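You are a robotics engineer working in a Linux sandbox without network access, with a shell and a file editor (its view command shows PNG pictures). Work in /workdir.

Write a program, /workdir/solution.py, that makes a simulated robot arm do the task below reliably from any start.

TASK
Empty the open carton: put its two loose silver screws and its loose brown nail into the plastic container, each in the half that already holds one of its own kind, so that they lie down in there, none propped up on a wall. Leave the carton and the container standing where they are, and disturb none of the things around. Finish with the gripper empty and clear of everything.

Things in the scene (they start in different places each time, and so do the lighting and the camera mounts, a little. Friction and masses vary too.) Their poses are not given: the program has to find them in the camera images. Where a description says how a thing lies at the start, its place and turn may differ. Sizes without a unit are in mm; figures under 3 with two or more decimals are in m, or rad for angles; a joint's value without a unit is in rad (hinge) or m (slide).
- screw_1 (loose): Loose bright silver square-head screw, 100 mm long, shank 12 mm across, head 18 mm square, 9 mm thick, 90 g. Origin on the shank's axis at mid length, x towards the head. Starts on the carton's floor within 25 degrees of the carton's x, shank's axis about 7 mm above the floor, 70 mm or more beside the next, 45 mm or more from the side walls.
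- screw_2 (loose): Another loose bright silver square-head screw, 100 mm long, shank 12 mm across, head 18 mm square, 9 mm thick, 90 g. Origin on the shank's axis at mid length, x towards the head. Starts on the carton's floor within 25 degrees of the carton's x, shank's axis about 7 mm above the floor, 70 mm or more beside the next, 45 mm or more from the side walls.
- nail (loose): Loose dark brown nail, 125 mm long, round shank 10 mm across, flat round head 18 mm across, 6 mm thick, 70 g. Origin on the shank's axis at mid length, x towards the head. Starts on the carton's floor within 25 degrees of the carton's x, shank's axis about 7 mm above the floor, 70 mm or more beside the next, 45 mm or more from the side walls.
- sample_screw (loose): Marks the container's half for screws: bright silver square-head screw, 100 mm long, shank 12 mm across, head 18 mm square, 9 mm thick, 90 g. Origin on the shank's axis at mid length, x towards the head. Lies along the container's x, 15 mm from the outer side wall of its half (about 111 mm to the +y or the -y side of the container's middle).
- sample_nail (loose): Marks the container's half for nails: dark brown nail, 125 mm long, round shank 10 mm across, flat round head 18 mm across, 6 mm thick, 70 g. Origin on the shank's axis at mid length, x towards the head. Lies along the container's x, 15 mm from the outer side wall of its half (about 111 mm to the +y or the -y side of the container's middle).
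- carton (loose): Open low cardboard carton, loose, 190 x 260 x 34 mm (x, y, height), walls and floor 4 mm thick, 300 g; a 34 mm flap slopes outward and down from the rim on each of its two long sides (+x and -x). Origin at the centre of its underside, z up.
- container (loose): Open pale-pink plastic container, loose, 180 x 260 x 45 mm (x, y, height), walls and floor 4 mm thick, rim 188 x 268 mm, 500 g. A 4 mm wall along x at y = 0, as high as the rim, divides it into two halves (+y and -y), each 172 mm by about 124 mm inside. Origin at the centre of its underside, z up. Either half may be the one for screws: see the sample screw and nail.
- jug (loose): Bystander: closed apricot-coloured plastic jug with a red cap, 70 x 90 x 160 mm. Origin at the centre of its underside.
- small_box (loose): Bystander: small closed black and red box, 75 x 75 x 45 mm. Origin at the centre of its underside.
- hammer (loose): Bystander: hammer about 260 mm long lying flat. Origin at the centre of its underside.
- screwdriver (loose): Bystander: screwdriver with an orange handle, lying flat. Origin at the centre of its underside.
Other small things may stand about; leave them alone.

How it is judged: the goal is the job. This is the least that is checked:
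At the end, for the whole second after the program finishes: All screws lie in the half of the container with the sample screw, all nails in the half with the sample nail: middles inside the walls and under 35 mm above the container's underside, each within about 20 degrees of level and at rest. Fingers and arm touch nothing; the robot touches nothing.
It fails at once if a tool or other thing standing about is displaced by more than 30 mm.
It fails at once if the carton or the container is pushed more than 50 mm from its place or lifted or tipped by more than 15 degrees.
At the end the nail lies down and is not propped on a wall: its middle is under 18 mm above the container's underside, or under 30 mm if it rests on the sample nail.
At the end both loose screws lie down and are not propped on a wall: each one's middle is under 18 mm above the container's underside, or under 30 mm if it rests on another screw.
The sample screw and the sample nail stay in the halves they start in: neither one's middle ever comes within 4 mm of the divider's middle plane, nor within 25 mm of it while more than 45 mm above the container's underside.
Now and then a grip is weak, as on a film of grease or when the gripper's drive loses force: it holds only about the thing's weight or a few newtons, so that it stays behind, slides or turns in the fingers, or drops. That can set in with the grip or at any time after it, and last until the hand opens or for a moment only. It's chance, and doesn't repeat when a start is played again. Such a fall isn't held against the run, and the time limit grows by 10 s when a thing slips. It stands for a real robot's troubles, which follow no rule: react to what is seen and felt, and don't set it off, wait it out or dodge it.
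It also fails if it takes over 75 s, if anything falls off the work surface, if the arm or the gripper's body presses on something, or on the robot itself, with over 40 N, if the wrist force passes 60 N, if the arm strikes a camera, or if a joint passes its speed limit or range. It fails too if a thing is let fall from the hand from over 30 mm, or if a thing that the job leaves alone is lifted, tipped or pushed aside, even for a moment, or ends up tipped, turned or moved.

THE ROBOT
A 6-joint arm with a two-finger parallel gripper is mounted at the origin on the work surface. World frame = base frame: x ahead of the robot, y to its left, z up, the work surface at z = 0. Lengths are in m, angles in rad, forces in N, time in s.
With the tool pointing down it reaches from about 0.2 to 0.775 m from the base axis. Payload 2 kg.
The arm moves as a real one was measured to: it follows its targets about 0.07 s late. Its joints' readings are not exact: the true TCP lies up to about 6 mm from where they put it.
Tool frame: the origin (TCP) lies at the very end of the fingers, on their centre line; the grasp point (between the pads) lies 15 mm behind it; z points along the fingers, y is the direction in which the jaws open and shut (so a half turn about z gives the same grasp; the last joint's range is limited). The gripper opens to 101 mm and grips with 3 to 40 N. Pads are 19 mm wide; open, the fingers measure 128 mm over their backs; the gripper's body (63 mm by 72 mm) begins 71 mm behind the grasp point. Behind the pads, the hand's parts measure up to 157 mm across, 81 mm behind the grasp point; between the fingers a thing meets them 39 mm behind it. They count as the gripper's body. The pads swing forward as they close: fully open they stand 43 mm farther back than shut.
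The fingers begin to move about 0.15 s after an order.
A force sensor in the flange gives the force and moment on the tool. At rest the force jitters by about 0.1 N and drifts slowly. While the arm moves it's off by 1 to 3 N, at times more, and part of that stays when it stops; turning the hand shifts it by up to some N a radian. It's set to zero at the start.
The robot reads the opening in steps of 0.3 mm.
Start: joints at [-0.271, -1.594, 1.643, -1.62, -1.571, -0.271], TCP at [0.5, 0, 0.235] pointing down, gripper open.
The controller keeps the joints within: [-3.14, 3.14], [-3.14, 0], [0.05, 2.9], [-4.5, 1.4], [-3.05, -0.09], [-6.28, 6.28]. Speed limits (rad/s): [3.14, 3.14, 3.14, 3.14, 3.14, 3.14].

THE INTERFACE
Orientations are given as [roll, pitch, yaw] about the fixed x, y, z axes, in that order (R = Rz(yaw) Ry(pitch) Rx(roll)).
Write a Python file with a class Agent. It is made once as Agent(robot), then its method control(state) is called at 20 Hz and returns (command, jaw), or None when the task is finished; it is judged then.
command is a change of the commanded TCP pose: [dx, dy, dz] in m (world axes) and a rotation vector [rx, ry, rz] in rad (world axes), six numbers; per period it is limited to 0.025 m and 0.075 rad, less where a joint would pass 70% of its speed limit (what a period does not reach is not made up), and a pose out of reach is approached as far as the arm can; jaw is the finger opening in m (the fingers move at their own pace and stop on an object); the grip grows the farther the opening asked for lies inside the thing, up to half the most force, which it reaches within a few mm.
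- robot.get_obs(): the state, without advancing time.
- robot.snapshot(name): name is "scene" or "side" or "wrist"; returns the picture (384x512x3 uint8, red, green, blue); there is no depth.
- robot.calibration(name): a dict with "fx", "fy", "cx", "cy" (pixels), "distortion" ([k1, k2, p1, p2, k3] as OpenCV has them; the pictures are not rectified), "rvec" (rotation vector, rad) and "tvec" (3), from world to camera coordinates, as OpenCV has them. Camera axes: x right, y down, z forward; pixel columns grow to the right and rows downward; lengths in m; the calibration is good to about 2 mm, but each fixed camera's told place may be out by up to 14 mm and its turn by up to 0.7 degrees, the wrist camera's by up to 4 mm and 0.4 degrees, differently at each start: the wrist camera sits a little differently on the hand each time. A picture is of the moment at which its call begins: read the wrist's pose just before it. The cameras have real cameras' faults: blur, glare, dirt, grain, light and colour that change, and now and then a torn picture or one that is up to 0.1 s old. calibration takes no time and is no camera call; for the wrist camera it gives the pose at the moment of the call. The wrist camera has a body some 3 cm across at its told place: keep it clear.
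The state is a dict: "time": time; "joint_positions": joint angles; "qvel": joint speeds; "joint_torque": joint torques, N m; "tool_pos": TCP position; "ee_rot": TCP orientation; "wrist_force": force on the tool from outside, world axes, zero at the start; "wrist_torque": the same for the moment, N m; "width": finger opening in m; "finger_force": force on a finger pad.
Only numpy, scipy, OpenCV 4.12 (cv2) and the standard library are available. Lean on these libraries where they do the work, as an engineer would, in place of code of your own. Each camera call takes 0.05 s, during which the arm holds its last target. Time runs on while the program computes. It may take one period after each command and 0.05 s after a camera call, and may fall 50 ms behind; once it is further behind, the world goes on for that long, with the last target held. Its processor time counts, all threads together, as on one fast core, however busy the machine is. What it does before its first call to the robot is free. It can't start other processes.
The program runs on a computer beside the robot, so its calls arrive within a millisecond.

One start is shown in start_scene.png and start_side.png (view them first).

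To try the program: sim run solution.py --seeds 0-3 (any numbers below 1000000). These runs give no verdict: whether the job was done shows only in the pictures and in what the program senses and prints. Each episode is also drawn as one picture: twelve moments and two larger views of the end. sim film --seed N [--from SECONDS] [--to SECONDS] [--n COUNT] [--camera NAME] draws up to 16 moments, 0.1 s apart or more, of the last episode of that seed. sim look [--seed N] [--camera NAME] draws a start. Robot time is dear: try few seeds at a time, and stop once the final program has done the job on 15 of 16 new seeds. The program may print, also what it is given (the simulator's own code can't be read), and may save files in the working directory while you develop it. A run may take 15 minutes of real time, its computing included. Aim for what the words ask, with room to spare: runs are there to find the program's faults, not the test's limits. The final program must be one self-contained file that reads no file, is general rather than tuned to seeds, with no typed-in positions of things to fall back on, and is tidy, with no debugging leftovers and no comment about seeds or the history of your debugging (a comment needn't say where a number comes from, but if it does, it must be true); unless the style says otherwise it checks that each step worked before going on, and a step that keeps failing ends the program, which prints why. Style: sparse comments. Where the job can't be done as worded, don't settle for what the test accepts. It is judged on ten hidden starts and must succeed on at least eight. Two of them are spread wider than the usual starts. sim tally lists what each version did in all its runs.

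```bash
cd /workdir; ls -la; sim --help; nproc; python3 -V
```

View /workdir/start_scene.png

View /workdir/start_side.png

```text
total 452
drwxr-xr-x  3 agent agent   4096 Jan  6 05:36 .
drwxr-xr-x 23 root  root    4096 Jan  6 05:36 ..
drwxr-xr-x  2 agent agent   4096 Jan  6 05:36 pics
-rw-r--r--  1 agent agent 260281 Jan  1  1970 start_scene.png
-rw-r--r--  1 agent agent 187321 Jan  1  1970 start_side.png
usage: sim [-h] {run,look,film,tally} ...

positional arguments:
  {run,look,film,tally}

options:
  -h, --help            show this help message and exit
4
Python 3.13.15
```

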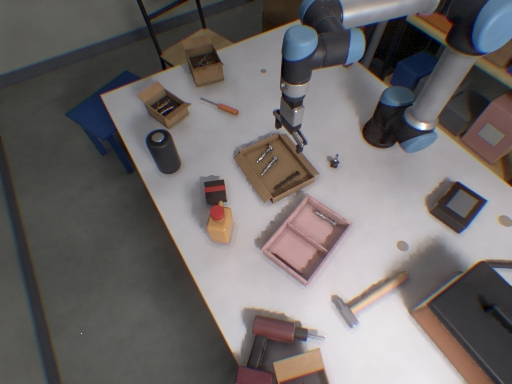

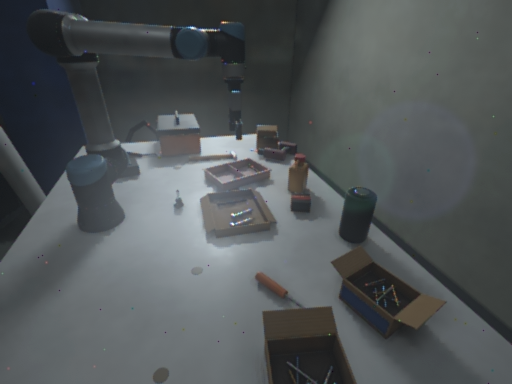

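```bash
cd /workdir; for c in run look film tally; do sim $c --help; done; ls pics; python3 -c "import cv2,scipy,numpy;print(cv2.__version__,scipy.__version__,numpy.__version__)"; pip list 2>/dev/null
```

```text
usage: sim run [-h] [--seeds SEEDS] [--film] program

positional arguments:
  program

options:
  -h, --help     show this help message and exit
  --seeds SEEDS
  --film
usage: sim look [-h] [--seed SEED] [--camera CAMERA]

options:
  -h, --help       show this help message and exit
  --seed SEED
  --camera CAMERA
usage: sim film [-h] [--seed SEED] [--from START] [--to STOP] [--n N]
                [--camera CAMERA]

options:
  -h, --help       show this help message and exit
  --seed SEED
  --from START
  --to STOP
  --n N
  --camera CAMERA
usage: sim tally [-h] [program]

positional arguments:
  program

options:
  -h, --help  show this help message and exit
4.12.0 1.16.1 2.3.5
```

```bash
cd /workdir; for s in 0 1 2 3 4 5; do sim look --seed $s --camera scene; done;  sim look --seed 0 --camera wrist; sim look --seed 0; ls pics
```

```text
picture: /workdir/pics/look_1.png
picture: /workdir/pics/look_2.png
picture: /workdir/pics/look_3.png
picture: /workdir/pics/look_4.png
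picture: /workdir/pics/look_5.png
picture: /workdir/pics/look_6.png
picture: /workdir/pics/look_7.png
picture: /workdir/pics/look_8.png
look_1.png
look_2.png
look_3.png
look_4.png
look_5.png
look_6.png
look_7.png
look_8.png
```

```bash
cd /workdir; python3 -c "
import cv2,numpy as np
im=[cv2.imread(f'pics/look_{i}.png') for i in range(1,9)]
print([i.shape for i in im])
cv2.imwrite('m.png',np.vstack([np.hstack(im[:3]),np.hstack(im[3:6])]))"
```

View /workdir/m.png

View /workdir/pics/look_7.png

```text
[(384, 512, 3), (384, 512, 3), (384, 512, 3), (384, 512, 3), (384, 512, 3), (384, 512, 3), (384, 512, 3), (384, 512, 3)]
```

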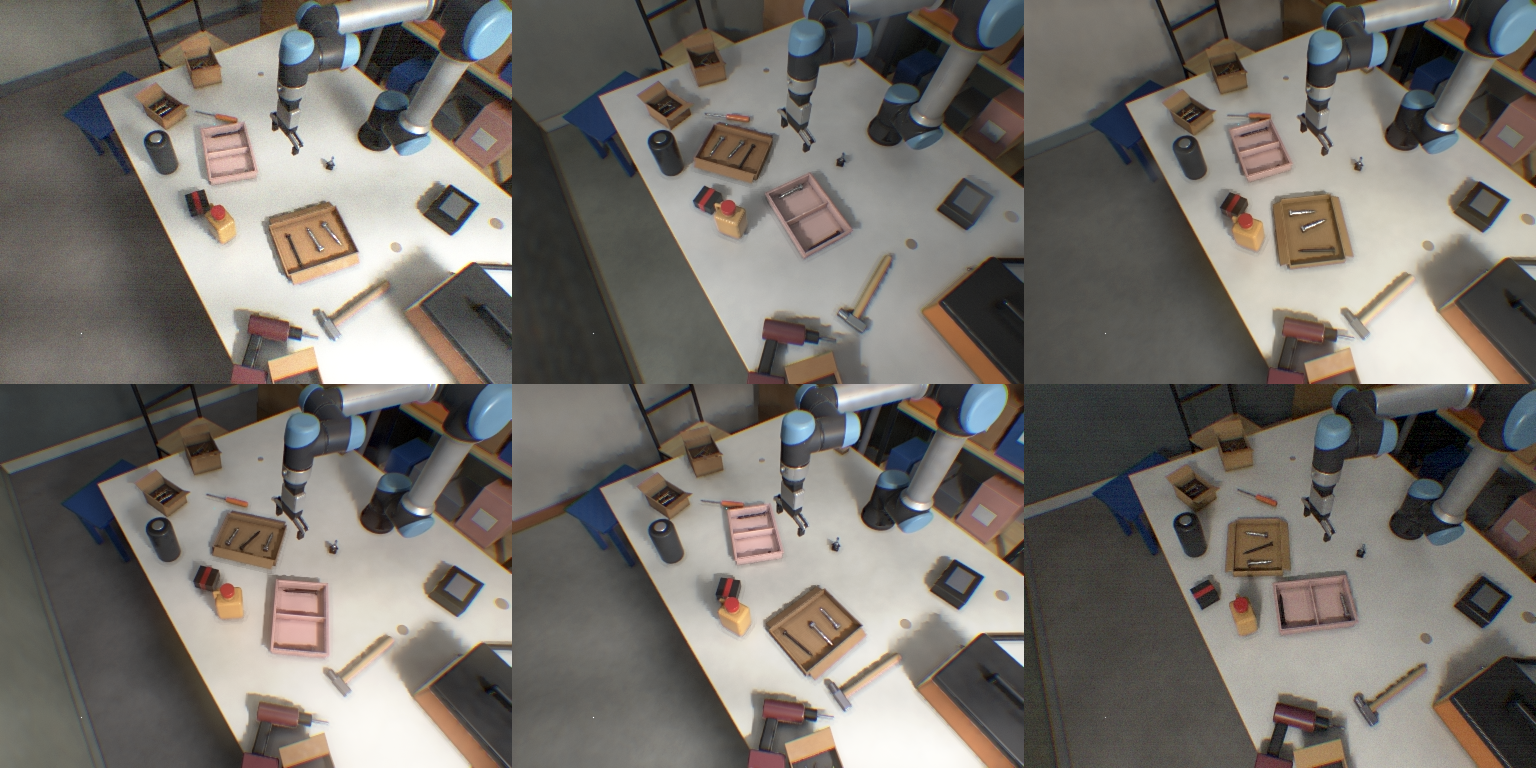

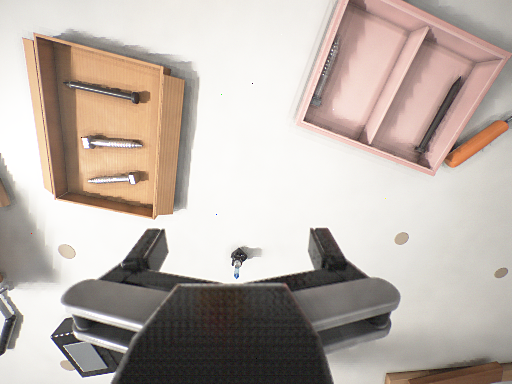

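```bash
cd /workdir; mkdir -p d; cat > probe.py <<'E'
import numpy as np, pickle, time, os
class Agent:
    def __init__(s, robot):
        s.r=robot
        out={}
        for n in ('scene','side','wrist'):
            st=robot.get_obs(); c=robot.calibration(n); im=robot.snapshot(n)
            out[n]=(st,c,im); print(n,c)
        print(st)
        pickle.dump(out,open(f'/workdir/d/p_{time.time():.0f}.pk','wb'))
    def control(s,state):
        return None
E
sim run probe.py --seeds 0; ls d
```

```text
seed 0: ran (1.45 s)
  peaks (forces smoothed over 0.04 s; joint_speed as a share of its limit): {'wrist_N': 0.02, 'joint_speed': 0.0}
  printed:
    scene {'fx': 313.92800000000005, 'fy': 313.528, 'cx': 257.972, 'cy': 191.51600000000002, 'distortion': array([-5.412e-02,  6.110e-02, -9.800e-04, -9.000e-05, -2.060e-02]), 'rvec': array([ 0.78854518,  2.76952183, -0.77026356]), 'tvec': array([ 0.4947396 , -0.2287082 ,  1.36812369])}
    side {'fx': 279.4773333333333, 'fy': 279.4773333333333, 'cx': 258.60400000000004, 'cy': 194.68933333333334, 'distortion': array([0., 0., 0., 0., 0.]), 'rvec': array([ 2.03745361, -0.32041849,  0.19579351]), 'tvec': array([-0.57744656,  0.10507117,  1.02022864])}
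    wrist {'fx': 215.232, 'fy': 230.65599999999998, 'cx': 250.636, 'cy': 189.58, 'distortion': array([0., 0., 0., 0., 0.]), 'rvec': array([-2.00031635,  2.00047912,  0.40960002]), 'tvec': array([-0.01054896,  0.38346747,  0.60489666])}
    {'time': 0.1, 'joint_positions': array([-0.271284, -1.5939  ,  1.643412, -1.6203  , -1.570788, -0.271296]), 'qvel': array([ 0.00122109, -0.00092655, -0.00022212, -0.00090862, -0.00141169,
            0.0011467 ]), 'joint_torque': array([-5.85055419e-04, -2.13299490e+01, -2.25375638e+01, -2.41430294e+00,
           -2.11935057e-03, -2.84514580e-03]), 'tool_pos': array([4.99990335e-01, 2.18156509e-05, 2.34987969e-01]), 'ee_rot': array([-3.14158240e+00,  5.79082075e-06,  1.19999950e-05]), 'wrist_force': array([-0.00308859, -0.0996376 ,  0.05055638]), 'wrist_torque': array([-0.00309713,  0.00641592,  0.00744291]), 'finger_force': 0.0, 'width': 0.100804}
1 run
p_1799213843.pk
```

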